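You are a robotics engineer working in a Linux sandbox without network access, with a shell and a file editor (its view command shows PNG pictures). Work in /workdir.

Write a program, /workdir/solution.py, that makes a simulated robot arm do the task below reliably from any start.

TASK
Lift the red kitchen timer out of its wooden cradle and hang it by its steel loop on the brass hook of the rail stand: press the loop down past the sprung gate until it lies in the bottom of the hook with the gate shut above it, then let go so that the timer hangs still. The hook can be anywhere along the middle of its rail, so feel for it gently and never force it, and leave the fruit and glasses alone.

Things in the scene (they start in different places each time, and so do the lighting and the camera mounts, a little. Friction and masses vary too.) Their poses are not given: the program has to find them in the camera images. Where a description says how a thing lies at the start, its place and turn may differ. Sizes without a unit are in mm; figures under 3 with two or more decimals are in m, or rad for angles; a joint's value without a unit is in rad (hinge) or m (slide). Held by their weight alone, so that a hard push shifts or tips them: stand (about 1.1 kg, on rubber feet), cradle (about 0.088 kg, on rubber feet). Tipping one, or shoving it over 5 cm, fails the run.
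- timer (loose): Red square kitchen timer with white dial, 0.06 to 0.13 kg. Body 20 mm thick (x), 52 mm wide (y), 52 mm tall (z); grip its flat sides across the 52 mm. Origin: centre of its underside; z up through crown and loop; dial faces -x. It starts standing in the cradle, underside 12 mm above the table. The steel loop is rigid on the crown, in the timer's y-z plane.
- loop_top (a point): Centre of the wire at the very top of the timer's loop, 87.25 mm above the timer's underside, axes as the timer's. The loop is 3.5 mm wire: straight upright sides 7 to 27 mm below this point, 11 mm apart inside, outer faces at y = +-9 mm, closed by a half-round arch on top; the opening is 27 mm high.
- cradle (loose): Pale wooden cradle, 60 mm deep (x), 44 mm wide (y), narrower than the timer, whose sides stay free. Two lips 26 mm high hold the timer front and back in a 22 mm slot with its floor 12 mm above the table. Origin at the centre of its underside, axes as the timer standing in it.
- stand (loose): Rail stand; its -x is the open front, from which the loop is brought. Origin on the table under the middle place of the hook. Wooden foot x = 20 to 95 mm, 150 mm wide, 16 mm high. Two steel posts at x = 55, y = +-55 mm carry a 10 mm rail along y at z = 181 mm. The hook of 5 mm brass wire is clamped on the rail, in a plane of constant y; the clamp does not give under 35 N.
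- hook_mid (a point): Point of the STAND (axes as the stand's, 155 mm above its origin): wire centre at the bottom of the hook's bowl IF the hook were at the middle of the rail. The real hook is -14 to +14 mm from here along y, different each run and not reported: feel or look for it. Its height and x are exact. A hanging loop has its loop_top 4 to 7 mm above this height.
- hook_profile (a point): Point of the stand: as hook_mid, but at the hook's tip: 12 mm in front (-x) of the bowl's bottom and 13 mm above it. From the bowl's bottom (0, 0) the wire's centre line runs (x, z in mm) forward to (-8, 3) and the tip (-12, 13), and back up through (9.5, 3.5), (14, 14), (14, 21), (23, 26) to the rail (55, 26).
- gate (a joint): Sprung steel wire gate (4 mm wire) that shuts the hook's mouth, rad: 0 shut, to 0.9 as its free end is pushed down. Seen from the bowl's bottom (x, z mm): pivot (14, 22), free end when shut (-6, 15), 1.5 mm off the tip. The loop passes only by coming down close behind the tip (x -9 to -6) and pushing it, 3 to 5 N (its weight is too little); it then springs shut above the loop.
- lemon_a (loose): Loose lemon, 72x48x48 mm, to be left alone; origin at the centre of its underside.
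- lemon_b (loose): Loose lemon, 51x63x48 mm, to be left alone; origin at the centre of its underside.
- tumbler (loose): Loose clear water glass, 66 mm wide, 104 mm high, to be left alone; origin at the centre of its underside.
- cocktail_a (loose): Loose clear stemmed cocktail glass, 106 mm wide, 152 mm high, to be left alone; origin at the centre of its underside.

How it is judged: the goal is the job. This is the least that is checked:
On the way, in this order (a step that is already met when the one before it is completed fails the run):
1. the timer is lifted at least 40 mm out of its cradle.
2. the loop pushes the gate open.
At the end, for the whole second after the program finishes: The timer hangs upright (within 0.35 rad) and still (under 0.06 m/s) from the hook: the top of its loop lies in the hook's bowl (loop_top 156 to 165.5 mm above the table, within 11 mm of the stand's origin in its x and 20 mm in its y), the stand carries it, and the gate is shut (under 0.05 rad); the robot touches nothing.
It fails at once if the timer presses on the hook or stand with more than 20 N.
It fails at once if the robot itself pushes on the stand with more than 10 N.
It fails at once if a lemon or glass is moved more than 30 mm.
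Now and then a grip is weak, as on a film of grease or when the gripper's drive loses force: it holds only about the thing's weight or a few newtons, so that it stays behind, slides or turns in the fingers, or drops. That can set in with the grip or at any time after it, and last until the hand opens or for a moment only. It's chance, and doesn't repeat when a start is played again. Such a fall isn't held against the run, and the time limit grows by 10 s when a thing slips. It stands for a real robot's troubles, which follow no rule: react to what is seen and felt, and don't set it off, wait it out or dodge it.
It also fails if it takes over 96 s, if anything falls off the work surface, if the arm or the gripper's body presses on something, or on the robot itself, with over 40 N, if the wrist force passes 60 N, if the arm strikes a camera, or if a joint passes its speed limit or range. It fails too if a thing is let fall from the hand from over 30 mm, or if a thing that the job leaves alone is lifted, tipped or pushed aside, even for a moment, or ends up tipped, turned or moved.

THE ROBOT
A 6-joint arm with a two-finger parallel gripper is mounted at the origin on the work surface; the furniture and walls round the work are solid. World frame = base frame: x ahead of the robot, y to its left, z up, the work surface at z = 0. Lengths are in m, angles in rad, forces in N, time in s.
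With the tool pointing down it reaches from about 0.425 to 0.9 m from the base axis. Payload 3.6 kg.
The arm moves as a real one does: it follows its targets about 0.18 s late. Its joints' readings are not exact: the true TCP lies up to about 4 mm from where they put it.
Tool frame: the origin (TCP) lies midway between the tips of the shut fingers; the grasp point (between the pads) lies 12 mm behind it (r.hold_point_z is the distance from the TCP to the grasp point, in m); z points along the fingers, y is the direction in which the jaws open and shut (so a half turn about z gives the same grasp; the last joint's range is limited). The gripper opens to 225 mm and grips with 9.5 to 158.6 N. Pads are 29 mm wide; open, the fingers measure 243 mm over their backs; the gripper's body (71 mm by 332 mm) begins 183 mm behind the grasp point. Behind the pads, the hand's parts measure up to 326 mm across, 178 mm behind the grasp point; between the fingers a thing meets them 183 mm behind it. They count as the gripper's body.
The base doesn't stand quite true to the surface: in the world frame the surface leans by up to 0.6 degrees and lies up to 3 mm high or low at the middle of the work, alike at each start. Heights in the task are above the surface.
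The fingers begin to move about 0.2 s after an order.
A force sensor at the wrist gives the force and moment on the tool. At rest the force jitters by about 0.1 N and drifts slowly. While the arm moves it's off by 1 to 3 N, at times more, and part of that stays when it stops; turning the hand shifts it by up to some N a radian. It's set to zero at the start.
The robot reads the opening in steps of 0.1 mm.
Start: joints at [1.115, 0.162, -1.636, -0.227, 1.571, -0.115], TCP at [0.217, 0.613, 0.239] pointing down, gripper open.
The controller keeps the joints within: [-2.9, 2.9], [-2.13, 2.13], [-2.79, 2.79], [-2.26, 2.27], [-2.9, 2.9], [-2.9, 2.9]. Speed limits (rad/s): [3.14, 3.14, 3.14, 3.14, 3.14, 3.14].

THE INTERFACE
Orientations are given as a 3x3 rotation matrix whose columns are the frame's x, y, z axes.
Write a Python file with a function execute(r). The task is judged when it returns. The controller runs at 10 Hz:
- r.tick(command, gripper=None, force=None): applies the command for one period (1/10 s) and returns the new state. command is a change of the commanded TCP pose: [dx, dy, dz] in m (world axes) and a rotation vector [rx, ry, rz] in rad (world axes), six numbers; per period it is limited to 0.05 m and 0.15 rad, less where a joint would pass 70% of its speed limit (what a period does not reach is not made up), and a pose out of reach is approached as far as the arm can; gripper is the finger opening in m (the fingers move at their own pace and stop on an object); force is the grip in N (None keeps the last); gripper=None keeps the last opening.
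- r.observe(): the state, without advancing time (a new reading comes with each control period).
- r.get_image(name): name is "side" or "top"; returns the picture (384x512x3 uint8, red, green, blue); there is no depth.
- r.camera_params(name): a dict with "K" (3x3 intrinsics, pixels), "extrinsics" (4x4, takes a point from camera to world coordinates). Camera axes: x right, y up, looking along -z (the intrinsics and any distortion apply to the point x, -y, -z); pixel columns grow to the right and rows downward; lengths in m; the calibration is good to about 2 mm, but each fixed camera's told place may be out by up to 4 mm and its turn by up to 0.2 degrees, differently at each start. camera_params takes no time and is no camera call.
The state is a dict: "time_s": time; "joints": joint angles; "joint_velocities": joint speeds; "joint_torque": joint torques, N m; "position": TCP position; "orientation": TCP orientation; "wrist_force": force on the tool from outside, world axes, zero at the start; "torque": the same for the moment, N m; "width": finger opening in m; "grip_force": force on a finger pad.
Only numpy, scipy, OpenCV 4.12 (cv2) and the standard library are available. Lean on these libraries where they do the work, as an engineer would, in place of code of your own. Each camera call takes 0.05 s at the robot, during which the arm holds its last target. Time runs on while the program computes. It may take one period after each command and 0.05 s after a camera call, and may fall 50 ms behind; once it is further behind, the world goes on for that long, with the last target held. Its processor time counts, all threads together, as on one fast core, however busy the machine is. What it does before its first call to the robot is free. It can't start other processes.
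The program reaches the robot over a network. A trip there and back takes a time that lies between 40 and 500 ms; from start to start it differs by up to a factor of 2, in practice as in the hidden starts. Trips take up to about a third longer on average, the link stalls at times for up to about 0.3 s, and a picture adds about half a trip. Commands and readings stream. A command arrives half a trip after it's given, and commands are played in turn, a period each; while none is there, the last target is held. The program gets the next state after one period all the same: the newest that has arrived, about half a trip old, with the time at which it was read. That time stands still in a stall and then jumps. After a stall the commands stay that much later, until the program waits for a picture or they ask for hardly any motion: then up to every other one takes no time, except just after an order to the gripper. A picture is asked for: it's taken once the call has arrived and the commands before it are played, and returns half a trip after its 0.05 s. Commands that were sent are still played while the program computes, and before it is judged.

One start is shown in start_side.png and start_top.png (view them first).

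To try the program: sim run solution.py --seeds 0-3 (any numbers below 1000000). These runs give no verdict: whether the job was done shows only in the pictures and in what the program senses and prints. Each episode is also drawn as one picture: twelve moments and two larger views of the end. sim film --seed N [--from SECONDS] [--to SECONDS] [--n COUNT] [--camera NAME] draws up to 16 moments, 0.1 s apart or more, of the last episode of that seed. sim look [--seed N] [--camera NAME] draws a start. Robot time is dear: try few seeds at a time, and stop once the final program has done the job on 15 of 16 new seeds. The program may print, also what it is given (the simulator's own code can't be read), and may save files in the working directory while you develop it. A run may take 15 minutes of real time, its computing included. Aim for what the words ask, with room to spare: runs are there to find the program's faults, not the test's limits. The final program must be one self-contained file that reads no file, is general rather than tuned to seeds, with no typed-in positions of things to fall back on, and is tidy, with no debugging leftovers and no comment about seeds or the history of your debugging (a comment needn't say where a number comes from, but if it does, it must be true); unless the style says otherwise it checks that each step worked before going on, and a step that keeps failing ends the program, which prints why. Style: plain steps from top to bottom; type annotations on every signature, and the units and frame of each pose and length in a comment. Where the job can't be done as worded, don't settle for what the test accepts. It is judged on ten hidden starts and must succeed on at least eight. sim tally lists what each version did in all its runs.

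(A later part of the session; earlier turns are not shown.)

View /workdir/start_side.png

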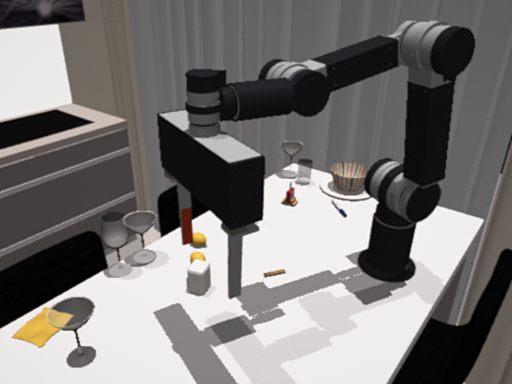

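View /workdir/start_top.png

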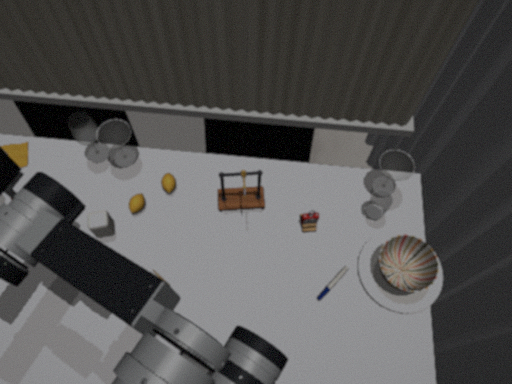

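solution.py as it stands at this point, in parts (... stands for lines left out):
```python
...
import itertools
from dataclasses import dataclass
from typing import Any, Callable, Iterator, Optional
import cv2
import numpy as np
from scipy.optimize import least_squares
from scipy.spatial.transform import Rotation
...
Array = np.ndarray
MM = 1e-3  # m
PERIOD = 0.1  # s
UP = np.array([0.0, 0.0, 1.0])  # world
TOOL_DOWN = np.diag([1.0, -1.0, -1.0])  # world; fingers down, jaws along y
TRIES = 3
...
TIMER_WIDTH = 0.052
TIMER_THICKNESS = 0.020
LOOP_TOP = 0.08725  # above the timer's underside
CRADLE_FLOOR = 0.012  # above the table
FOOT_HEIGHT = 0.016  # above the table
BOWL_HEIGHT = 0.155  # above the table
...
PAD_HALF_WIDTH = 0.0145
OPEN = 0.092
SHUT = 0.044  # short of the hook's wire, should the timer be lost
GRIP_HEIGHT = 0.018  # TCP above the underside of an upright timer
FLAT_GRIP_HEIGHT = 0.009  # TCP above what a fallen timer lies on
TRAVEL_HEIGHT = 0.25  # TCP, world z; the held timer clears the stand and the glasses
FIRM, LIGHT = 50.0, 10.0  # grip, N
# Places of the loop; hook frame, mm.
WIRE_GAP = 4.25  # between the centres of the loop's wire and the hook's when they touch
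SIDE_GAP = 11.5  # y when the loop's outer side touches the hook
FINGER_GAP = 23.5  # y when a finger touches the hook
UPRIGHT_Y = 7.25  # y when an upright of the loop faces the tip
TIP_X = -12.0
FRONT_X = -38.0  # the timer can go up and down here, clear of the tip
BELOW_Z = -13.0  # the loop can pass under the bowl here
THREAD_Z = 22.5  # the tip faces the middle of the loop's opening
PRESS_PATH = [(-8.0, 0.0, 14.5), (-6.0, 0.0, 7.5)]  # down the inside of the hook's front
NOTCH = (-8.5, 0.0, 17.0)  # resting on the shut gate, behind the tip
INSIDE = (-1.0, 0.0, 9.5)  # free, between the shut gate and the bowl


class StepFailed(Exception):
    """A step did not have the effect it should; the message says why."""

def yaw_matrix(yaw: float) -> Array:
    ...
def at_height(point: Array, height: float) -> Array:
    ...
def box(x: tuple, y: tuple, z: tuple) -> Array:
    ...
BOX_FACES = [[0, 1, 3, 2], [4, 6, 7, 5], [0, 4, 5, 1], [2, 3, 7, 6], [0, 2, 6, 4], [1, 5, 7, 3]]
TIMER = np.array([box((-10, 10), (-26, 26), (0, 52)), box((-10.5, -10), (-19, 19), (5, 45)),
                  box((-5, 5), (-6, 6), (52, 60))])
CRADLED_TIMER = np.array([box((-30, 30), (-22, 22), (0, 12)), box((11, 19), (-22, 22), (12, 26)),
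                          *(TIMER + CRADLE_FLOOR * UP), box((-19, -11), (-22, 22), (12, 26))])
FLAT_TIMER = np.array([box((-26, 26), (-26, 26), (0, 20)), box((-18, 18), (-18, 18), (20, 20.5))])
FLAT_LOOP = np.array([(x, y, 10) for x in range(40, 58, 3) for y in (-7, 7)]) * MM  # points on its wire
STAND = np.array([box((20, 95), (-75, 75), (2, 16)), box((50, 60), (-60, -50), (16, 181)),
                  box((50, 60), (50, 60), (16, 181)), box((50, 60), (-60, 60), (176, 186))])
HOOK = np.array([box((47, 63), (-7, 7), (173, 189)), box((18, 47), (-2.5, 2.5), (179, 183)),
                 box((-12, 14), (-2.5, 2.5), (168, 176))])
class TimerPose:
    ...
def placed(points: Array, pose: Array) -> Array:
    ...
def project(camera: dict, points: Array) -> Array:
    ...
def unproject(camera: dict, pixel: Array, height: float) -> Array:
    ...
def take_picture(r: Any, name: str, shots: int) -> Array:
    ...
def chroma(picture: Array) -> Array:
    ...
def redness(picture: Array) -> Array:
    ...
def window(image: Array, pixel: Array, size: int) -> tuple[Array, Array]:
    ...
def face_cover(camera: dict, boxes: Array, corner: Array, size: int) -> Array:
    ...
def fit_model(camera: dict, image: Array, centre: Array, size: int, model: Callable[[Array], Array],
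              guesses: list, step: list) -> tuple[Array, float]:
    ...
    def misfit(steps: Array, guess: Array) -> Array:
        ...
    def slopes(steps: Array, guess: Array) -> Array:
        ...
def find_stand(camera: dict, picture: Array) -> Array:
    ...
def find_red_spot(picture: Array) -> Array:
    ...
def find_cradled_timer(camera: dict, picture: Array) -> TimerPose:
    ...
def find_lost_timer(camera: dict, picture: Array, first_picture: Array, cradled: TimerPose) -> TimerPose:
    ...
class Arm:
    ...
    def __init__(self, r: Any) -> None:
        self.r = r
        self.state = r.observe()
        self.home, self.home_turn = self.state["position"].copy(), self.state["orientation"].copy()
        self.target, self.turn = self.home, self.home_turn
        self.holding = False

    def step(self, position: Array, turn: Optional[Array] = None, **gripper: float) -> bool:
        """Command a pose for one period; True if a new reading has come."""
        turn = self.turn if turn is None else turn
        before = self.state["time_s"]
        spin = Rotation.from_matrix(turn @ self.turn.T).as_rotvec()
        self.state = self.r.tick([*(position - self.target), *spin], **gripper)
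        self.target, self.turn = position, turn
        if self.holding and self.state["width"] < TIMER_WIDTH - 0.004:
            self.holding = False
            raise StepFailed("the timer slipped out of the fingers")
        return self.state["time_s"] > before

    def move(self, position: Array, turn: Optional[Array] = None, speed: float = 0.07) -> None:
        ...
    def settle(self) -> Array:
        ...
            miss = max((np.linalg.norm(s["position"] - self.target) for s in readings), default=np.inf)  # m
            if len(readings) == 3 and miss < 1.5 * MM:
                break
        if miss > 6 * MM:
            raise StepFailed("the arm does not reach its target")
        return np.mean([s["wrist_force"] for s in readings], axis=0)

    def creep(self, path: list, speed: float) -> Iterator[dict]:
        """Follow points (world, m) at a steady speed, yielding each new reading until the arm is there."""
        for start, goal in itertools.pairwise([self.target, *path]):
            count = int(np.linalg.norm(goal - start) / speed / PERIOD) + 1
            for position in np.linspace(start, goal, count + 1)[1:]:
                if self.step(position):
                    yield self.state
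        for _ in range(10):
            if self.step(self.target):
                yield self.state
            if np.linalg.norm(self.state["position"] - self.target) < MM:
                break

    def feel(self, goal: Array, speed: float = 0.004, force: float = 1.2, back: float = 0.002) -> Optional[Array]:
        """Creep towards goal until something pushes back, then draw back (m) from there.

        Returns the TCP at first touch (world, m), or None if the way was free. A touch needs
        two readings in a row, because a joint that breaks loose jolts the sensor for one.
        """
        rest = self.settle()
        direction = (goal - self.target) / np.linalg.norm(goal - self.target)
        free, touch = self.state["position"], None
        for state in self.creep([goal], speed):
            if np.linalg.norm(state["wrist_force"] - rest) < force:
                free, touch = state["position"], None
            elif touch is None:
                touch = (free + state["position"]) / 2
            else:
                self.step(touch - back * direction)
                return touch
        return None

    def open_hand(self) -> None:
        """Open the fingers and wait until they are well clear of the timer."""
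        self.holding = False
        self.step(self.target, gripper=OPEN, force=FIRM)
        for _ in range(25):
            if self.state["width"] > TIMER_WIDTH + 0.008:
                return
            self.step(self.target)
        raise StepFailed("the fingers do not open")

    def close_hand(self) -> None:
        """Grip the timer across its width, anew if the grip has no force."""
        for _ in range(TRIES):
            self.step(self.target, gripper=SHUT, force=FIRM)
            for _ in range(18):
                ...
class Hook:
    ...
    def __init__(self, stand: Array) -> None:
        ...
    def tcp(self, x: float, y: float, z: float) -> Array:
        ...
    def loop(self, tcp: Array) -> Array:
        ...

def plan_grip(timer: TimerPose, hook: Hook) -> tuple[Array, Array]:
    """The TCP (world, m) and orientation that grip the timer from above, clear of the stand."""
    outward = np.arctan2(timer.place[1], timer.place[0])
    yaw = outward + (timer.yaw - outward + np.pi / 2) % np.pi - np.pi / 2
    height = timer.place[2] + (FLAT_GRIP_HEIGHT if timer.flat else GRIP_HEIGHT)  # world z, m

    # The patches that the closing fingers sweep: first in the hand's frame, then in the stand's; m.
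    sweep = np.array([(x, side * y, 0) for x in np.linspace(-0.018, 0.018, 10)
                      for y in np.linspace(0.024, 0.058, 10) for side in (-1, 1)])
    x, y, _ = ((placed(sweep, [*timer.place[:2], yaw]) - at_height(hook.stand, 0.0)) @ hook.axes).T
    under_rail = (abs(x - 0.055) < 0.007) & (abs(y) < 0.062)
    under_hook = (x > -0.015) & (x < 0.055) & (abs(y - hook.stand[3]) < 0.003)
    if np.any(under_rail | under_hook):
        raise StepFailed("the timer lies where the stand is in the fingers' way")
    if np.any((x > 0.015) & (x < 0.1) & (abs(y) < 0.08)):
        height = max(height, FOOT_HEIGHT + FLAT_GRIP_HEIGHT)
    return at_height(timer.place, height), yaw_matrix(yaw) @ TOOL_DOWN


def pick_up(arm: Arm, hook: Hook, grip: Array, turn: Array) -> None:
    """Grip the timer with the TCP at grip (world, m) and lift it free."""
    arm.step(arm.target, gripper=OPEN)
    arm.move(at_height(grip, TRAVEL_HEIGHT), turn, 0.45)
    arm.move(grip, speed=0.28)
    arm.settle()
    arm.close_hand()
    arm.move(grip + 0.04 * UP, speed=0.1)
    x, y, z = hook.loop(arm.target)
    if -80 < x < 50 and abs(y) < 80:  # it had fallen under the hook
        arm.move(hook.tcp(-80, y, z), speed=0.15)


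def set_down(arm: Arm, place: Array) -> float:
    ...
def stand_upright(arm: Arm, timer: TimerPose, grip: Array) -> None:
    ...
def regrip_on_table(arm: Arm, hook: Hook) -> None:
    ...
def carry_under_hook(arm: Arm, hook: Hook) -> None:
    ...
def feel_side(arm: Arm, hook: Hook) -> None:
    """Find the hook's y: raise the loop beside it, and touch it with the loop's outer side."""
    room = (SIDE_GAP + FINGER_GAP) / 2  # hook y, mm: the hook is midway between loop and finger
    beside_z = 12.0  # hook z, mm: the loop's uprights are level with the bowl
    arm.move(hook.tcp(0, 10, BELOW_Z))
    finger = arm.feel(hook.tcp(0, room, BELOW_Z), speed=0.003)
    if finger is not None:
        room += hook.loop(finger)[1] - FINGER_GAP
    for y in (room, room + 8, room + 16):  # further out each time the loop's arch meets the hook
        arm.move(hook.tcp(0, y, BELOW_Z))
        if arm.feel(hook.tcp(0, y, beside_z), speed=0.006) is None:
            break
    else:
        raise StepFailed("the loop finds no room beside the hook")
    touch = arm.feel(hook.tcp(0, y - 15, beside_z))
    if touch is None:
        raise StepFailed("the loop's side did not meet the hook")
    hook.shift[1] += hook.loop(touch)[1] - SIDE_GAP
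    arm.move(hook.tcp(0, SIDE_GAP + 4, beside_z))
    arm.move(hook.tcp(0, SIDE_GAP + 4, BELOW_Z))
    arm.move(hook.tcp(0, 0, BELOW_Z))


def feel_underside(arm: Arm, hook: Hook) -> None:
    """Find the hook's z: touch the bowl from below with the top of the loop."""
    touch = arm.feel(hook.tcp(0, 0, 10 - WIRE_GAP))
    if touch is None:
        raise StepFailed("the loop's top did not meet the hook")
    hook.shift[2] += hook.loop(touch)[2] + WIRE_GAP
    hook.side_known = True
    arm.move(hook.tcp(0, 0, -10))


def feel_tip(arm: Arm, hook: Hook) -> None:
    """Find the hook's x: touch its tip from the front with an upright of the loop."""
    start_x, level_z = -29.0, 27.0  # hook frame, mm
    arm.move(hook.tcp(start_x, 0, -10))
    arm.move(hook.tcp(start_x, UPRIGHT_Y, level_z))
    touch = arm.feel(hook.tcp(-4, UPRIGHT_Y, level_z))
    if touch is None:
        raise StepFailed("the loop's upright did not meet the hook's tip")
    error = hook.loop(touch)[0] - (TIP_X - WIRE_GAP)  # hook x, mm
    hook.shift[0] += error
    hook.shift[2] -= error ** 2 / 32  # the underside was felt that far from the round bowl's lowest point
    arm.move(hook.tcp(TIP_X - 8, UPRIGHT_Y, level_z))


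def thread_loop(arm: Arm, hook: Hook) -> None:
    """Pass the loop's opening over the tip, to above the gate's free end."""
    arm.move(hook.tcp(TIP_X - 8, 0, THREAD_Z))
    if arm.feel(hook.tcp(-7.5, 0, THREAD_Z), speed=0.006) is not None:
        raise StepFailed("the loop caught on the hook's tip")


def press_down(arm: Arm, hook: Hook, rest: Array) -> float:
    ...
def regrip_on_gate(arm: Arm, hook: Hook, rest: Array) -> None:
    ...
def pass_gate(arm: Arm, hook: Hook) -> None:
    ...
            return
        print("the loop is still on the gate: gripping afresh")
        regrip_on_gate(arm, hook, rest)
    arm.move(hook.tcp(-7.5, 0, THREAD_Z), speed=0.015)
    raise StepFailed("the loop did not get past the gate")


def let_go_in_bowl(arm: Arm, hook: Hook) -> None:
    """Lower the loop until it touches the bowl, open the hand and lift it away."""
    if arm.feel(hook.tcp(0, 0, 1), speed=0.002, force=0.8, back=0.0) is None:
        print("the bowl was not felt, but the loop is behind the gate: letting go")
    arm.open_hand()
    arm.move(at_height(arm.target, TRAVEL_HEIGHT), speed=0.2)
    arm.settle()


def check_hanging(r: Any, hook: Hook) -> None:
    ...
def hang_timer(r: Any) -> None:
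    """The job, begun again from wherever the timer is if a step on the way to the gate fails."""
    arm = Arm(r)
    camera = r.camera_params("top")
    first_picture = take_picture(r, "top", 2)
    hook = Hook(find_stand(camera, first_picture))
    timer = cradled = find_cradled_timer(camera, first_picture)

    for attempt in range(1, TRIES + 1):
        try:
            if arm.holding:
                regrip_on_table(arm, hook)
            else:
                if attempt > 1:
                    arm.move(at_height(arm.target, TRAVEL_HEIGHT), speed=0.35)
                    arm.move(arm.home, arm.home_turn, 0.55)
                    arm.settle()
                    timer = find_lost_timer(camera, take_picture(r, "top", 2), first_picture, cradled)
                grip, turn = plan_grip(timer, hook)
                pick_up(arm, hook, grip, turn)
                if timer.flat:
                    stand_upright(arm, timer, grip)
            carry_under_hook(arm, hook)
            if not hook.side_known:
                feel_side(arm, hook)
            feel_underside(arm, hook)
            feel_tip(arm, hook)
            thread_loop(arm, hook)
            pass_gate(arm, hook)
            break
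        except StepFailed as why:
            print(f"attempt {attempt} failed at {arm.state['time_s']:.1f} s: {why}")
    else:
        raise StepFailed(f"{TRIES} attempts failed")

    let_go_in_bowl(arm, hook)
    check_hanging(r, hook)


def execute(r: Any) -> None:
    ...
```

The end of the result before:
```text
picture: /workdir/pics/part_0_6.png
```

```bash
cd /workdir; python3 - <<'E'
s=open('solution.py').read()
def rep(a,b):
    global s
    assert s.count(a)==1,a
    s=s.replace(a,b)
def between(a,b,new):
    global s
    i=s.index(a);j=s.index(b,i);s=s[:i]+new+s[j:]
rep('''        self.holding = False

    def step''','''        self.idle_force = np.zeros(3)  # world: the wrist's reading when nothing is touched
        self.holding = False

    def push(self) -> Array:
        """The force (world) with which something pushes on the hand or the timer."""
        return self.state["wrist_force"] - self.idle_force

    def step''')
between('    def feel(self','    def open_hand','''    def feel(self, goal: Array, speed: float = 0.004, force: float = 1.2, back: float = 0.002) -> Optional[Array]:
        """Creep towards goal (world, m) until something pushes back, then aim for back (m) short of it.

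        Returns the TCP at first touch (world, m), or None if the way was free. A touch needs
        two readings in a row, because a joint that breaks loose jolts the sensor for one.
        """
        self.idle_force = self.settle()
        direction = (goal - self.target) / np.linalg.norm(goal - self.target)
        free, touch = self.state["position"], None
        for position in self.creep([goal], speed):
            if np.linalg.norm(self.push()) < force:
                free, touch = position, None
            elif touch is None:
                touch = (free + position) / 2
            else:
                self.step(touch - back * direction)
                return touch
        return None

    def draw_off(self, goal: Array) -> Optional[Array]:
        """Creep towards goal (world, m) until a touch ends; returns the TCP there (world, m), if it does."""
        touching = self.state["position"]
        for position in self.creep([goal], 0.003):
            if np.linalg.norm(self.push()) < 0.7:
                return (touching + position) / 2
            touching = position
        return None

''')
rep('''-> Iterator[dict]:
        """Follow points (world, m) at a steady speed, yielding each new reading until the arm is there."""''','''-> Iterator[Array]:
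        """Follow points (world, m) at a steady speed, yielding the TCP (world, m) of each new reading."""''')
s=s.replace('yield self.state\n','yield self.state["position"]\n')
between('    touch = arm.feel(hook.tcp(0, y - 15','    arm.move(hook.tcp(0, SIDE_GAP + 4, beside_z))','''    if arm.feel(hook.tcp(0, y - 15, beside_z), back=-0.001) is None:
        raise StepFailed("the loop's side did not meet the hook")
    # Even a light touch can turn the stand a little, so the hook is where the touch ends.
    parting = arm.draw_off(arm.target + 0.008 * hook.axes[:, 1])
    if parting is None:
        raise StepFailed("the loop's side does not come free of the hook")
    hook.shift[1] += hook.loop(parting)[1] - SIDE_GAP
''')
rep('arm.feel(hook.tcp(0, 0, 10 - WIRE_GAP))','arm.feel(hook.tcp(0, 0, 10 - WIRE_GAP), speed=0.003)')
rep('''    arm.move(hook.tcp(0, 0, -10))
''','''    arm.move(hook.tcp(0, 0, -10))
    arm.move(hook.tcp(NEAR_X, 0, -10))
''')
rep('''BELOW_Z = -13''','''NEAR_X = -29.0  # the loop can go up and down here, clear of the tip
BELOW_Z = -13''')
between('    start_x, level_z','    touch = arm.feel(hook.tcp(-4','''    level_z = 27.0  # hook z, mm: the tip is halfway up the upright
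    arm.move(hook.tcp(NEAR_X, UPRIGHT_Y, level_z))
''')
between('    arm.move(hook.tcp(TIP_X - 8, UPRIGHT_Y','def let_go_in_bowl','''    arm.move(hook.tcp(TIP_X - 9, UPRIGHT_Y, level_z))


def thread_loop(arm: Arm, hook: Hook) -> None:
    """Feel the tip and pass the loop's opening over it, to above the gate's free end."""
    for _ in range(2):
        feel_tip(arm, hook)
        arm.move(hook.tcp(TIP_X - 9, 0, THREAD_Z))
        if arm.feel(hook.tcp(-7.5, 0, THREAD_Z), speed=0.006) is None:
            return
        backward, sideways, _ = hook.axes.T @ arm.push()
        arm.move(hook.tcp(NEAR_X, 0, THREAD_Z))
        if abs(sideways) < abs(backward):
            break
        print("the loop grazed the hook's tip: correcting sideways")
        hook.shift[1] += 2.5 * np.sign(sideways)
    hook.side_known = False
    raise StepFailed("the loop caught on the hook's tip")


def press_down(arm: Arm, hook: Hook) -> float:
    """Press down until the gate gives way; returns the most it pushed back."""
    peak, last = 0.0, 0.0
    for position in arm.creep([hook.tcp(*point) for point in PRESS_PATH], 0.003):
        push = np.linalg.norm(arm.push())
        peak = max(peak, min(push, last))
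        snapped = peak > 1.5 and max(push, last) < 0.8 and hook.loop(position)[2] < 15
        if snapped or push > 6:
            break
        last = push
    return peak


def regrip_on_gate(arm: Arm, hook: Hook) -> None:
    """Let a timer that slid in the fingers hang on the shut gate, and grip it afresh."""
    arm.move(hook.tcp(-6.5, 0, INSIDE[2] + 1))
    arm.settle()
    arm.draw_off(hook.tcp(-7, 0, 20))
    arm.open_hand()
    arm.move(hook.tcp(*NOTCH))
    arm.settle()
    arm.close_hand()


def pass_gate(arm: Arm, hook: Hook) -> None:
    """Press the loop past the gate: it has passed when, having been resisted, it is free inside the hook."""
    arm.idle_force = arm.settle()
    for _ in range(TRIES):
        peak = press_down(arm, hook)
        if peak < 0.8:
            break
        arm.move(hook.tcp(*INSIDE), speed=0.015)
        # A timer that slides on the gate leaves its weight there; only a firm push rules that out.
        if np.linalg.norm(arm.settle() - arm.idle_force) < (1.0 if peak > 2.3 else 0.5):
            return
        print("the loop is still on the gate: gripping afresh")
        regrip_on_gate(arm, hook)
    arm.move(hook.tcp(-7.5, 0, THREAD_Z), speed=0.015)
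    raise StepFailed("the loop did not get past the gate")


''')
rep('''            feel_tip(arm, hook)
            thread_loop''','''            thread_loop''')
open('solution.py','w').write(s)
E
cat >> wrap.py <<'E'
_do=Arm.draw_off
def _d(self,g):
    p=self.state['position'];o=_do(self,g);print(' parted',None if o is None else ((o-p)*1e3).round(1));return o
Arm.draw_off=_d
E
cat solution.py wrap.py > dev.py; sim run dev.py --seeds 6,9,10,11
```

```text
seed 6: ran (59.11 s, 0.67 s of it while the program computed)
  peaks (forces smoothed over 0.04 s; joint_speed as a share of its limit): {'wrist_N': 8.93, 'joint_speed': 0.29}
  printed:
    find_stand [ 0.534  0.062  0.229 -0.013]
    find_cradled_timer TimerPose(place=array([ 0.507, -0.079,  0.012]), yaw=np.float64(-0.1261915311923404), flat=False)
     touch feel_side [ 0.3 14.1 13. ] t=24.8
     parted [ 0.2 -0.8  0.4]
     touch feel_underside [ 0.2  0.3 -2.3] t=32.6
     touch feel_tip [-18.9   7.6  27.3] t=38.9
    shift [-2.679  0.72   1.706]
    press_down 3.388543251415984
     touch let_go_in_bowl [-0.1  0.4  4.3] t=54.1
    the timer hangs on the hook, behind the gate
    log 20
seed 9: ran (58.23 s, 0.72 s of it while the program computed)
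  peaks (forces smoothed over 0.04 s; joint_speed as a share of its limit): {'wrist_N': 8.71, 'joint_speed': 0.31}
  printed:
    find_stand [ 0.464  0.23   0.238 -0.014]
    find_cradled_timer TimerPose(place=array([ 0.483, -0.117,  0.012]), yaw=np.float64(0.09715652164447791), flat=False)
     touch feel_side [ 1.2 14.4 13.4] t=24.8
     parted [-1.6 -0.6 -0.9]
     touch feel_underside [ 0.1  0.3 -0.8] t=32.7
     touch feel_tip [-20.    7.8  27.4] t=38.6
    shift [-3.76   1.769  2.992]
    press_down 3.354100600395152
     touch let_go_in_bowl [-0.   0.1  4. ] t=53.8
    the timer hangs on the hook, behind the gate
    log 22
seed 10: ran (59.28 s, 0.65 s of it while the program computed)
  peaks (forces smoothed over 0.04 s; joint_speed as a share of its limit): {'wrist_N': 9.84, 'joint_speed': 0.44}
  printed:
    find_stand [ 0.467 -0.2    0.196 -0.   ]
    find_cradled_timer TimerPose(place=array([0.496, 0.027, 0.012]), yaw=np.float64(-0.47137322766207157), flat=False)
     touch feel_side [ 0.1 10.8 12.4] t=25.6
     parted [ 0.3 -0.8  0. ]
     touch feel_underside [ 0.1  0.3 -5. ] t=32.0
     touch feel_tip [-13.3   7.5  27.5] t=39.5
    shift [ 2.914 -2.301 -0.974]
    press_down 3.3507793361995395
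     touch let_go_in_bowl [-0.   0.2  4. ] t=54.5
    the timer hangs on the hook, behind the gate
    log 23
seed 11: ran (58.45 s, 0.66 s of it while the program computed)
  peaks (forces smoothed over 0.04 s; joint_speed as a share of its limit): {'wrist_N': 9.18, 'joint_speed': 0.31}
  printed:
    find_stand [ 0.455  0.165  0.228 -0.014]
    find_cradled_timer TimerPose(place=array([ 0.481, -0.114,  0.012]), yaw=np.float64(0.39018007616994194), flat=False)
     touch feel_side [ 0.9 13.7 13.1] t=25.0
     parted [-1.1 -0.2 -0.5]
     touch feel_underside [ 0.1  0.2 -1.5] t=32.6
     touch feel_tip [-18.8   7.5  27.5] t=38.7
    shift [-2.593  1.553  2.563]
    press_down 3.192307447916027
     touch let_go_in_bowl [-0.   0.2  3.9] t=53.6
    the timer hangs on the hook, behind the gate
    log 21
seed 6 drawn, picture: /workdir/pics/film_24_6.png
seed 9 drawn, picture: /workdir/pics/film_24_9.png
seed 10 drawn, picture: /workdir/pics/film_24_10.png
seed 11 drawn, picture: /workdir/pics/film_24_11.png
4 run
```

View /workdir/pics/film_24_10.png

```bash
cd /workdir; cat > fault.py <<'E'
_plan={}
def FAULT(s,c,k):
    if not _plan:
        import os
        m=int(abs(s.hook.stand[0])*1e4) if s.hook else None
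        if m is None: return k
        _plan['f']=min(FAULTS,key=lambda f:abs(f[0]-s.hook.stand[0])+abs(f[1]-s.hook.stand[1]))[2:];print('fault',_plan)
    tag,n,kind=_plan['f']
    if s.t==tag and not s.done:
        if kind=='drop':
            if s.n==n: k=dict(k,gripper=.06)
            if s.n==n+3: k=dict(k,gripper=SHUT); s.done=True
        if kind=='high' and s.n==1:
            s.done=True
    return k
_pg=pass_gate
def pass_gate(arm,hook):
    if _plan['f'][2]=='high': hook.shift[2]+=_plan['f'][1]
    _pg(arm,hook)
E
mk(){ (cat solution.py wrap.py fault.py; echo "FAULTS=$1") > dev.py; }
mk "[(.534,.062,'press_down',6,'high'),(.464,.23,'carry_under_hook',22,'drop'),(.467,-.2,'feel_side',30,'drop'),(.455,.165,'carry_under_hook',45,'drop')]"; sim run dev.py --seeds 6,9,10,11
```

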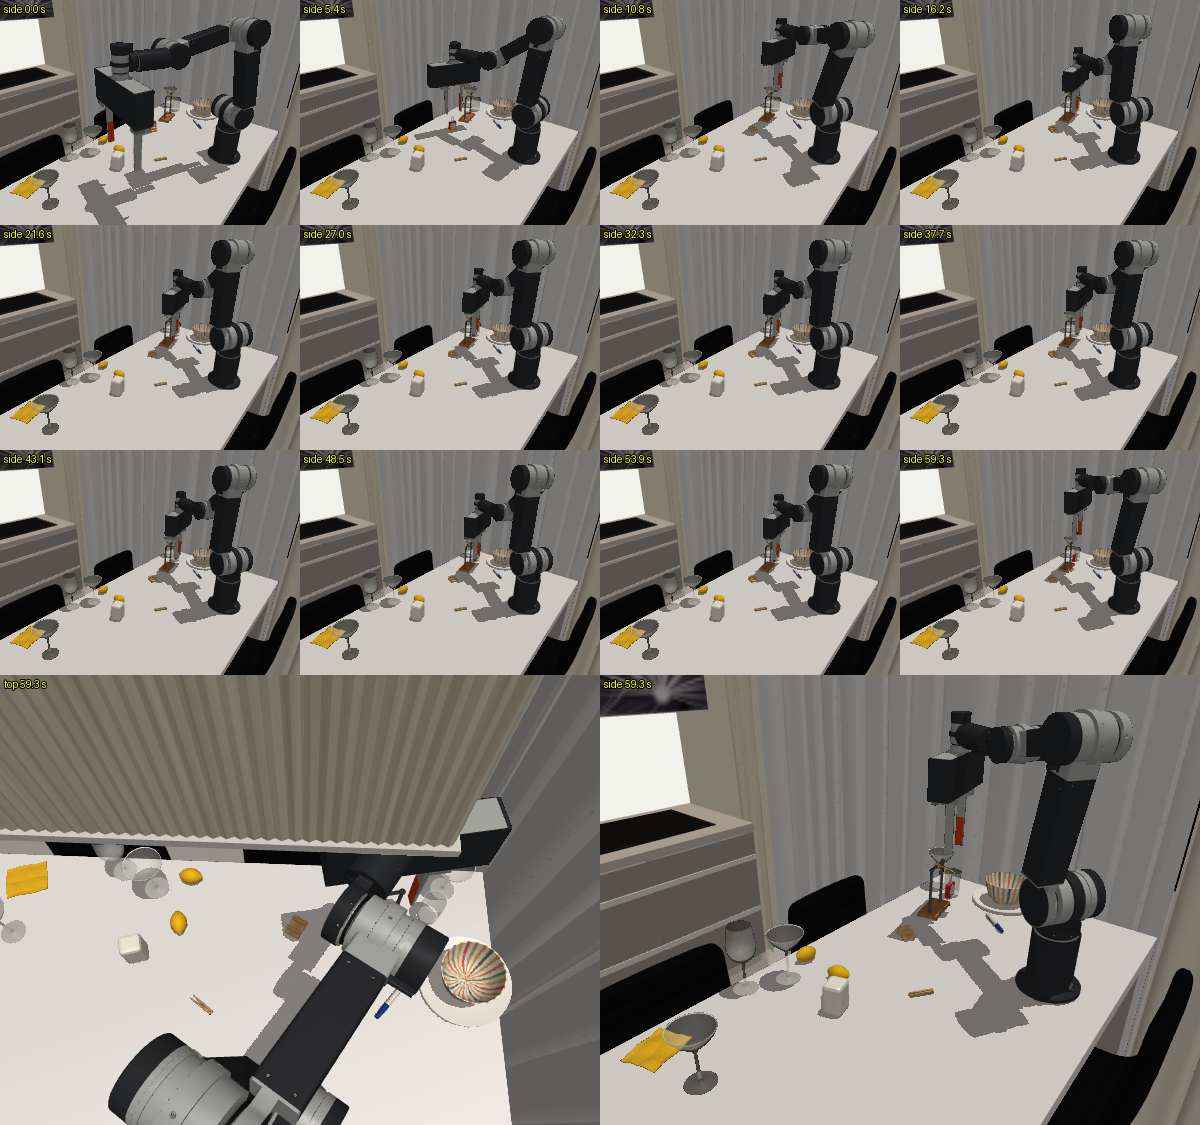

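```text
seed 6: ran (76.54 s, 0.55 s of it while the program computed)
  peaks (forces smoothed over 0.04 s; joint_speed as a share of its limit): {'wrist_N': 8.97, 'joint_speed': 0.28}
  printed:
    find_stand [ 0.534  0.062  0.229 -0.013]
    find_cradled_timer TimerPose(place=array([ 0.507, -0.079,  0.012]), yaw=np.float64(-0.1261915311923404), flat=False)
    fault {'f': ('press_down', 6, 'high')}
     touch feel_side [ 0.3 14.2 13. ] t=24.7
     parted [ 0.3 -1.   0.4]
     touch feel_underside [ 0.1  0.3 -2.1] t=32.6
     touch feel_tip [-19.7   7.6  27.3] t=38.8
    shift [-3.474  0.757  1.73 ]
    press_down 2.621985341137028
    the loop is still on the gate: gripping afresh
     parted [-2.3 -0.   0.7]
    press_down 2.8608621043871216
    the loop is still on the gate: gripping afresh
     parted [-0.  -0.1 -0. ]
    press_down 3.1762868677299236
     touch let_go_in_bowl [-0.2  0.4  5.9] t=71.8
    the timer hangs on the hook, behind the gate
    log 27
seed 9: ran (71.98 s, 0.82 s of it while the program computed)
  peaks (forces smoothed over 0.04 s; joint_speed as a share of its limit): {'wrist_N': 7.5, 'joint_speed': 0.31}
  printed:
    find_stand [ 0.464  0.23   0.238 -0.014]
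    find_cradled_timer TimerPose(place=array([ 0.483, -0.117,  0.012]), yaw=np.float64(0.09715652164447791), flat=False)
    fault {'f': ('carry_under_hook', 22, 'drop')}
    attempt 1 failed at 11.5 s: the timer slipped out of the fingers
    find_lost_timer TimerPose(place=array([0.462, 0.098, 0.   ]), yaw=np.float64(-0.3753029721870652), flat=False)
     touch feel_side [ 1.2 14.6 13.4] t=37.9
     parted [-1.7 -1.4 -1.1]
     touch feel_underside [ 0.1  0.2 -2.2] t=45.2
     touch feel_tip [-15.9   7.5  27.4] t=52.1
    shift [0.387 1.112 2.09 ]
    press_down 3.5257981296095178
     touch let_go_in_bowl [-0.   0.2  3.9] t=67.5
    the timer hangs on the hook, behind the gate
    log 25
seed 10: ran (26.72 s, 0.82 s of it while the program computed)
  peaks (forces smoothed over 0.04 s; joint_speed as a share of its limit): {'wrist_N': 3.51, 'joint_speed': 0.44}
  printed:
    find_stand [ 0.467 -0.2    0.196 -0.   ]
    find_cradled_timer TimerPose(place=array([0.496, 0.027, 0.012]), yaw=np.float64(-0.47137322766207157), flat=False)
    fault {'f': ('feel_side', 30, 'drop')}
     touch feel_side [  0.1  14.8 -12.6] t=17.4
    attempt 1 failed at 17.7 s: the timer slipped out of the fingers
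    find_lost_timer TimerPose(place=array([ 0.447, -0.176,  0.   ]), yaw=np.float64(0.19986077862869883), flat=False)
    attempt 2 failed at 22.2 s: the timer lies where the stand is in the fingers' way
    find_lost_timer TimerPose(place=array([ 0.447, -0.176,  0.   ]), yaw=np.float64(0.2055327860395445), flat=False)
    attempt 3 failed at 24.5 s: the timer lies where the stand is in the fingers' way
    stopped: 3 attempts failed
    log 24
seed 11: ran (72.22 s, 0.77 s of it while the program computed)
  peaks (forces smoothed over 0.04 s; joint_speed as a share of its limit): {'wrist_N': 7.65, 'joint_speed': 0.31}
  printed:
    find_stand [ 0.455  0.165  0.228 -0.014]
    find_cradled_timer TimerPose(place=array([ 0.481, -0.114,  0.012]), yaw=np.float64(0.39018007616994194), flat=False)
    fault {'f': ('carry_under_hook', 45, 'drop')}
    attempt 1 failed at 14.1 s: the timer slipped out of the fingers
    find_lost_timer TimerPose(place=array([0.432, 0.129, 0.   ]), yaw=np.float64(0.19107001579798666), flat=False)
     touch feel_side [ 0.9 13.8 13.1] t=38.7
     parted [-1.3 -0.9 -0.8]
     touch feel_underside [ 0.1  0.  -2.8] t=45.8
     touch feel_tip [-16.4   7.5  27.5] t=52.5
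    shift [-0.153  0.786  1.475]
    press_down 3.3489236024456175
     touch let_go_in_bowl [-0.   0.3  4. ] t=67.7
    the timer hangs on the hook, behind the gate
    log 26
seed 6 drawn, picture: /workdir/pics/film_28_6.png
seed 9 drawn, picture: /workdir/pics/film_28_9.png
seed 10 drawn, picture: /workdir/pics/film_28_10.png
seed 11 drawn, picture: /workdir/pics/film_28_11.png
4 run
```

```bash
cd /workdir; python3 - <<'E'
import pickle,numpy as np
np.set_printoptions(precision=1,suppress=True,linewidth=200,floatmode='fixed',sign=' ')
L,_,_=pickle.load(open('data/r27.pkl','rb'))
i=[k for k,s in enumerate(L) if s['tag']=='press_down'][0];f0=np.mean([s['wrist_force'] for s in L[i-3:i]],0)
for s in L[i+20:-30:2]:
    O,R=s['h'];print(s['tag'][:6],'%.1f'%s['time_s'],R.T@(s['position']-O)*1e3,R.T@(s['wrist_force']-f0),'%.0f'%(s['width']*1e3))
E
```

```text
press_ 45.7 [-7.1  0.3 12.8] [ 0.1  0.2  0.1] 52
press_ 45.9 [-6.9  0.2 12.2] [-0.1  0.2  0.9] 52
press_ 46.1 [-6.7  0.1 11.8] [-0.8  0.1  1.6] 52
press_ 46.3 [-6.6  0.1 11.1] [-0.7  0.1  1.9] 52
press_ 46.5 [-6.5  0.1 10.5] [-0.7 -0.1  2.0] 52
press_ 46.7 [-6.3  0.3  9.9] [-1.0 -0.4  2.1] 52
press_ 46.9 [-6.1  0.4  9.4] [-0.9 -0.9  2.3] 52
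press_ 47.1 [-6.0  0.3  8.7] [-1.1 -0.4  2.0] 52
press_ 47.3 [-5.9  0.3  8.2] [-1.3 -0.5  2.2] 52
press_ 47.5 [-5.8  0.3  8.0] [-1.4 -0.2  2.3] 52
press_ 47.7 [-5.8  0.3  8.0] [-1.0 -0.5  2.5] 52
press_ 47.9 [-5.9  0.5  7.6] [-1.3 -0.4  2.8] 52
press_ 47.9 [-6.0  0.5  7.5] [-1.3 -0.5  2.5] 52
press_ 48.3 [-3.0  0.4  8.7] [-2.6 -0.3  2.5] 52
press_ 48.5 [-2.4  0.4  9.1] [-2.9 -0.2  2.5] 52
press_ 48.7 [-1.0  0.3  9.9] [-3.1 -0.1  3.0] 52
regrip 48.9 [-0.8  0.3 10.0] [-3.2 -0.4  2.9] 52
regrip 49.1 [-0.8  0.3 10.0] [-3.2 -0.1  3.0] 52
regrip 49.3 [-1.0  0.3  9.9] [-2.1 -0.9  3.5] 52
regrip 49.5 [-2.5  0.8 11.6] [-0.9 -0.7  3.1] 52
regrip 49.7 [-4.8  1.4 11.3] [-0.8 -1.3  2.3] 52
regrip 49.9 [-5.9  0.8 11.1] [-0.6 -0.4  1.8] 52
regrip 50.1 [-6.2  0.4 11.1] [-0.4 -0.1  1.8] 52
regrip 50.3 [-6.3  0.3 11.0] [-0.6 -0.1  1.8] 52
regrip 50.5 [-6.3  0.3 11.0] [-0.5 -0.2  1.8] 52
regrip 50.7 [-6.8  0.4 11.0] [-0.6 -0.5  1.9] 52
regrip 50.9 [-7.1  0.5 11.2] [-0.3 -0.3  1.9] 52
regrip 51.1 [-7.8  0.7 11.3] [-0.4 -0.3  1.6] 52
regrip 51.3 [-8.4  0.9 11.3] [-0.8 -0.5  1.3] 52
regrip 51.5 [-8.1  0.8 12.2] [ 0.1  0.4 -0.4] 52
regrip 51.7 [-7.0  0.5 13.7] [-0.0  0.0 -0.2] 52
regrip 51.9 [-6.7  0.4 14.7] [ 0.1  0.3  0.1] 52
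regrip 52.1 [-6.6  0.4 15.1] [-0.2 -0.1  0.8] 53
regrip 52.3 [-6.4  0.3 15.3] [-0.1 -0.2  0.7] 78
regrip 52.5 [-6.4  0.3 15.3] [-0.2 -0.2  0.8] 92
regrip 52.7 [-6.6  0.4 15.2] [ 0.4  0.2  0.7] 92
regrip 52.9 [-7.4  0.2 16.3] [-0.1  0.1  0.9] 92
regrip 53.1 [-8.1  0.2 17.4] [-0.0  0.0  0.7] 92
regrip 53.3 [-8.4 -0.0 17.5] [-0.1  0.0  0.7] 92
regrip 53.5 [-8.4 -0.0 17.5] [ 0.0  0.2  0.8] 92
regrip 53.7 [-8.4 -0.0 17.5] [ 0.1  0.2  0.8] 85
regrip 53.9 [-8.4 -0.0 17.5] [ 0.0  0.4  0.9] 58
press_ 54.1 [-8.4 -0.0 17.5] [-0.1  0.2  1.0] 52
press_ 54.3 [-8.4 -0.0 17.5] [-0.3  0.3  1.1] 52
press_ 54.5 [-8.4 -0.0 17.5] [-0.1 -0.4  0.8] 52
press_ 54.7 [-8.4 -0.0 17.5] [ 0.1 -0.2  0.8] 52
press_ 54.9 [-8.4 -0.0 17.5] [-0.2 -0.1  0.8] 52
press_ 55.1 [-7.4 -0.3 18.1] [-0.3  0.3 -0.4] 52
press_ 55.3 [-6.2 -0.6 17.8] [-0.2 -0.1  0.9] 52
press_ 55.5 [-5.9 -0.7 16.8] [-0.2 -0.4  2.3] 52
press_ 55.7 [-7.0 -0.4 15.0] [ 0.0 -0.6  2.1] 52
press_ 55.9 [-7.3 -0.3 13.8] [-0.3 -0.7  2.5] 52
press_ 56.1 [-7.3 -0.3 13.1] [-0.1 -0.6  2.6] 52
press_ 56.3 [-7.2 -0.4 12.6] [-0.3 -0.8  2.5] 52
press_ 56.5 [-7.0 -0.2 12.0] [-0.2 -0.7  2.6] 52
press_ 56.7 [-6.8 -0.2 11.4] [-0.1 -0.3  2.5] 52
press_ 56.9 [-6.7 -0.2 10.8] [-0.0 -0.3  2.5] 52
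press_ 57.1 [-6.4  0.1 10.3] [-0.2 -1.3  2.4] 52
press_ 57.3 [-6.3  0.3  9.9] [-0.2 -0.9  2.4] 52
press_ 57.5 [-6.1  0.3  9.3] [-0.3 -1.4  2.1] 52
press_ 57.7 [-6.0  0.3  8.7] [-0.2 -1.3  2.6] 52
press_ 57.9 [-5.9  0.3  8.2] [-0.0 -1.3  2.0] 52
press_ 58.1 [-5.8  0.3  8.0] [-0.2 -1.3  2.3] 52
press_ 58.3 [-5.8  0.3  8.0] [ 0.1 -1.3  2.3] 52
press_ 58.5 [-5.9  0.4  7.6] [ 0.1 -1.7  3.7] 52
press_ 58.7 [-5.8  1.0  6.7] [ 1.0 -1.2  1.3] 52
press_ 58.9 [-2.1  0.5  9.0] [-1.6 -0.9  1.6] 52
press_ 59.1 [-1.1  0.3  9.7] [-1.2 -0.9  2.0] 52
regrip 59.3 [-0.8  0.3 10.0] [-1.4 -0.8  1.8] 52
regrip 59.5 [-0.8  0.3 10.0] [-1.4 -1.0  1.9] 52
regrip 59.7 [-1.0  0.3  9.9] [-0.6 -0.9  2.1] 52
regrip 59.9 [-1.2  0.4 11.1] [ 0.2 -1.3  2.2] 52
regrip 60.1 [-5.0  1.5 11.1] [-0.1  0.2  0.2] 52
regrip 60.3 [-5.9  1.0 11.1] [ 0.1 -0.1  0.1] 52
regrip 60.5 [-6.2  0.5 11.1] [ 0.1  0.1 -0.2] 52
regrip 60.7 [-6.3  0.3 11.0] [-0.0  0.0 -0.0] 52
regrip 60.9 [-6.3  0.3 11.0] [ 0.1  0.3 -0.1] 52
regrip 61.1 [-6.3  0.3 11.2] [ 0.3  0.2  0.1] 52
regrip 61.3 [-6.6  0.4 11.1] [-0.4 -0.1  0.8] 68
regrip 61.5 [-6.6  0.4 11.1] [-0.1 -0.3  0.7] 86
regrip 61.7 [-6.6  0.4 11.1] [-0.2  0.2  0.8] 92
regrip 61.9 [-8.0  0.8 11.7] [ 0.2  0.1  1.0] 92
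regrip 62.1 [-10.9   1.2  13.3] [-0.7 -0.0 -0.2] 92
regrip 62.3 [-9.5  0.6 16.3] [ 0.1  0.1  1.1] 92
regrip 62.5 [-8.8  0.4 17.0] [-0.2  0.0  0.9] 92
regrip 62.7 [-8.4  0.3 17.4] [ 0.0  0.1  0.9] 92
regrip 62.9 [-8.3  0.3 17.5] [-0.2  0.2  0.9] 92
regrip 63.1 [-8.3  0.3 17.5] [-0.1  0.4  0.8] 87
regrip 63.3 [-8.3  0.3 17.5] [ 0.0  0.5  0.6] 63
press_ 63.5 [-8.3  0.3 17.5] [-0.3  0.0  0.9] 52
press_ 63.7 [-8.3  0.3 17.5] [-0.4 -0.0  1.0] 52
press_ 63.9 [-8.3  0.3 17.5] [-0.5 -0.1  1.1] 52
press_ 64.0 [-8.3  0.3 17.5] [-0.1  0.1  1.0] 52
press_ 64.3 [-8.3  0.3 17.5] [-0.4  0.1  1.0] 52
press_ 64.5 [-7.4  0.0 18.1] [-2.5 -0.0  0.4] 52
press_ 64.7 [-6.1 -0.4 17.8] [-1.7  0.5  1.5] 52
press_ 64.9 [-5.9 -0.4 16.7] [-0.9  0.2  2.0] 52
press_ 65.1 [-6.9 -0.1 14.8] [-0.8  0.1  2.3] 52
press_ 65.3 [-7.0 -0.1 14.0] [ 0.3  0.3  2.8] 52
press_ 65.5 [-7.0 -0.1 13.3] [ 0.8  0.1  2.8] 52
press_ 65.7 [-7.0 -0.1 12.7] [ 1.0  0.5  3.1] 52
press_ 65.9 [-7.1 -0.1 11.9] [ 1.8 -0.0  1.1] 52
press_ 66.1 [-6.9 -0.1 11.3] [ 1.7  0.0  1.1] 52
press_ 66.3 [-6.7 -0.2 10.9] [ 1.6  0.2  1.1] 52
press_ 66.5 [-6.5 -0.2 10.4] [ 1.7 -0.1  1.0] 52
press_ 66.7 [-6.2  0.3  9.7] [ 1.7 -0.2  1.4] 52
press_ 66.9 [-6.1  0.3  9.2] [ 1.7 -0.1  1.7] 52
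press_ 67.1 [-5.9  0.3  8.6] [ 1.7 -0.0  1.8] 52
press_ 67.3 [-5.8  0.3  8.2] [ 1.9 -0.2  1.8] 52
press_ 67.5 [-5.8  0.3  8.0] [ 2.0 -0.0  1.7] 52
press_ 67.7 [-5.8  0.3  8.0] [ 1.9 -0.0  1.6] 52
press_ 67.9 [-6.0  0.4  7.4] [ 1.9 -0.1  2.8] 52
press_ 68.1 [-5.3  0.6  7.0] [ 1.7 -0.0  1.3] 52
press_ 68.3 [-2.6  0.3  8.7] [-0.1  0.2  0.1] 52
press_ 68.5 [-1.5  0.1  9.4] [-0.0  0.1 -0.1] 52
let_go 68.7 [-0.9  0.0  9.9] [-0.2  0.3 -0.1] 52
let_go 68.9 [-0.9  0.0 10.0] [-0.3  0.3 -0.1] 52
let_go 69.1 [-0.9  0.0 10.0] [-0.1  0.2  0.0] 52
let_go 69.3 [-0.9  0.0 10.0] [-0.3  0.1 -0.1] 52
let_go 69.5 [-0.9  0.0 10.0] [-0.5  0.2  0.0] 52
let_go 69.7 [-1.1  0.1  9.2] [-0.2  0.6 -0.1] 52
let_go 69.9 [-1.3  0.1  8.8] [-0.2  0.3  0.0] 52
let_go 70.1 [-0.3 -0.1  9.1] [-0.1  0.1  0.4] 52
let_go 70.3 [ 0.6 -0.4  9.4] [-0.1 -0.1  0.3] 52
let_go 70.5 [ 1.1 -0.5  9.4] [-0.1 -0.1  0.1] 52
let_go 70.7 [ 0.1  0.1  7.9] [-0.5 -0.1  0.1] 52
let_go 70.8 [-0.2  0.1  7.4] [-0.2  0.1  0.3] 52
let_go 71.1 [-0.3  0.5  6.7] [-0.4  0.2  0.1] 52
let_go 71.3 [-0.3  0.5  6.3] [-0.4  0.2  0.1] 52
let_go 71.5 [-0.2  0.4  5.9] [-0.2  0.4  0.6] 52
```

```bash
cd /workdir; python3 - <<'E'
s=open('solution.py').read()
def rep(a,b):
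    global s
    assert s.count(a)==1,a
    s=s.replace(a,b)
def between(a,b,new):
    global s
    i=s.index(a);j=s.index(b,i);s=s[:i]+new+s[j:]
rep('NOTCH = (-8.5, 0.0, 17.0)','NOTCH = (-9.5, 0.0, 16.0)')
between('    # The patches that the closing','def pick_up','''    # The patches of table that the closing fingers sweep, with a margin; hand's frame, m.
    sweep = np.array([(x, side * y, 0) for x in np.linspace(-0.018, 0.018, 10)
                      for y in np.linspace(0.019, 0.058, 10) for side in (-1, 1)])
    for offset in (0.0, -0.005, 0.005, -0.01, 0.01):  # along the jaws, m; closing draws the timer over
        grip = at_height(placed(np.array([0.0, offset, 0.0]), [*timer.place[:2], yaw]), height)  # world, m
        x, y, _ = ((placed(sweep, [*grip[:2], yaw]) - at_height(hook.stand, 0.0)) @ hook.axes).T  # stand's frame, m
        under_rail = (abs(x - 0.055) < 0.007) & (abs(y) < 0.062)
        under_hook = (x > -0.015) & (x < 0.055) & (abs(y - hook.stand[3]) < 0.003)
        over_foot = (x > 0.018) & (x < 0.097) & (abs(y) < 0.077)
        if not np.any(under_rail | under_hook):
            if np.any(over_foot):
                grip[2] = max(height, FOOT_HEIGHT + FLAT_GRIP_HEIGHT)
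            return grip, yaw_matrix(yaw) @ TOOL_DOWN
    raise StepFailed("the timer lies where the stand is in the fingers' way")


''')
open('solution.py','w').write(s)
E
cat >> fault.py <<'E'
_cu=carry_under_hook
def carry_under_hook(arm,hook):
    f=_plan['f']
    if f[2]=='topple' and 'd' not in _plan:
        _plan['d']=1
        x,y,yaw,tilt=f[1]
        p=hook.tcp(x,y,0)
        arm.move(at_height(arm.target,.25),speed=.3)
        R=yaw_matrix(hook.stand[2]+yaw)
        arm.move(at_height(p,.25),R@TOOL_DOWN,.35)
        arm.move(at_height(p,.05),R@Rotation.from_rotvec([0,tilt,0]).as_matrix()@TOOL_DOWN,.3);arm.settle()
        print('topple loop yaw',hook.stand[2]+yaw+(0 if tilt>0 else np.pi),arm.state['time_s'])
        arm.open_hand()
        for _ in range(5): arm.step(arm.target)
        arm.move(at_height(p,.25),R@TOOL_DOWN,.3)
        raise StepFailed('toppled')
    _cu(arm,hook)
E
mk(){ (cat solution.py wrap.py fault.py; echo "FAULTS=$1") > dev.py; }
mk "[(.534,.062,'x',(-60,30,1.0,-.45),'topple'),(.464,.23,'x',(40,-200,.2,.45),'topple'),(.467,-.2,'feel_side',30,'drop')]"; sim run dev.py --seeds 6,9,10
```

```text
seed 6: stopped at 96.01 s: out of time (96.01 s, 0.81 s of it while the program computed)
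  peaks (forces smoothed over 0.04 s; joint_speed as a share of its limit): {'wrist_N': 22.77, 'joint_speed': 0.59}
  printed:
    find_stand [ 0.534  0.062  0.229 -0.013]
    find_cradled_timer TimerPose(place=array([ 0.507, -0.079,  0.012]), yaw=np.float64(-0.1261915311923404), flat=False)
    fault {'f': ('x', (-60, 30, 1.0, -0.45), 'topple')}
    topple loop yaw 4.370559168113068 14.5333
    attempt 1 failed at 17.1 s: toppled
    find_lost_timer TimerPose(place=array([0.461, 0.045, 0.   ]), yaw=np.float64(4.153122006832423), flat=True)
     touch stand_upright [-236.3  539.1  -73.9] t=36.9
     touch stand_upright [-236.2  539.8  -52.4] t=48.4
     touch feel_side [ 0.3 13.1 13.1] t=71.5
     parted [ 0.4 -0.2  0.6]
    attempt 2 failed at 81.4 s: the loop's top did not meet the hook
     touch regrip_on_table [-37.7  -0.1 -65.7] t=86.5
    log 29
seed 9: ran (87.11 s, 0.76 s of it while the program computed)
  peaks (forces smoothed over 0.04 s; joint_speed as a share of its limit): {'wrist_N': 21.6, 'joint_speed': 0.5}
  printed:
    find_stand [ 0.464  0.23   0.238 -0.014]
    find_cradled_timer TimerPose(place=array([ 0.483, -0.117,  0.012]), yaw=np.float64(0.09715652164447791), flat=False)
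    fault {'f': ('x', (40, -200, 0.2, 0.45), 'topple')}
    topple loop yaw 0.43843129755616705 12.85
    attempt 1 failed at 15.1 s: toppled
    find_lost_timer TimerPose(place=array([0.574, 0.042, 0.   ]), yaw=np.float64(0.5940292876451492), flat=True)
     touch stand_upright [-202.7  363.1  -74.6] t=34.4
     touch stand_upright [-202.8  363.   -63.4] t=46.2
     touch feel_side [ 1.4 14.2 13.5] t=67.6
     parted [-2.2 -1.3 -1.5]
    attempt 2 failed at 77.2 s: the loop's top did not meet the hook
     touch regrip_on_table [-37.8   0.3 -59.5] t=81.1
    attempt 3 failed at 85.6 s: the fingers get no firm hold on the timer's sides
    stopped: 3 attempts failed
    log 28
seed 10: stopped at 96.01 s: out of time (96.01 s, 1.0 s of it while the program computed)
  peaks (forces smoothed over 0.04 s; joint_speed as a share of its limit): {'wrist_N': 21.2, 'joint_speed': 0.57}
  printed:
    find_stand [ 0.467 -0.2    0.196 -0.   ]
    find_cradled_timer TimerPose(place=array([0.496, 0.027, 0.012]), yaw=np.float64(-0.47137322766207157), flat=False)
    fault {'f': ('feel_side', 30, 'drop')}
     touch feel_side [  0.   14.8 -12.6] t=17.5
    attempt 1 failed at 17.8 s: the timer slipped out of the fingers
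    find_lost_timer TimerPose(place=array([ 0.418, -0.19 ,  0.   ]), yaw=np.float64(3.476775248909318), flat=True)
     touch stand_upright [-135.7  762.5  -71.9] t=39.5
     touch stand_upright [-136.   762.5  -47.8] t=49.9
    attempt 2 failed at 75.5 s: the loop's side did not meet the hook
     touch regrip_on_table [-37.5   2.4 -66.1] t=80.4
    log 29
seed 6 drawn, picture: /workdir/pics/film_31_6.png
seed 9 drawn, picture: /workdir/pics/film_31_9.png
seed 10 drawn, picture: /workdir/pics/film_31_10.png
3 run
```

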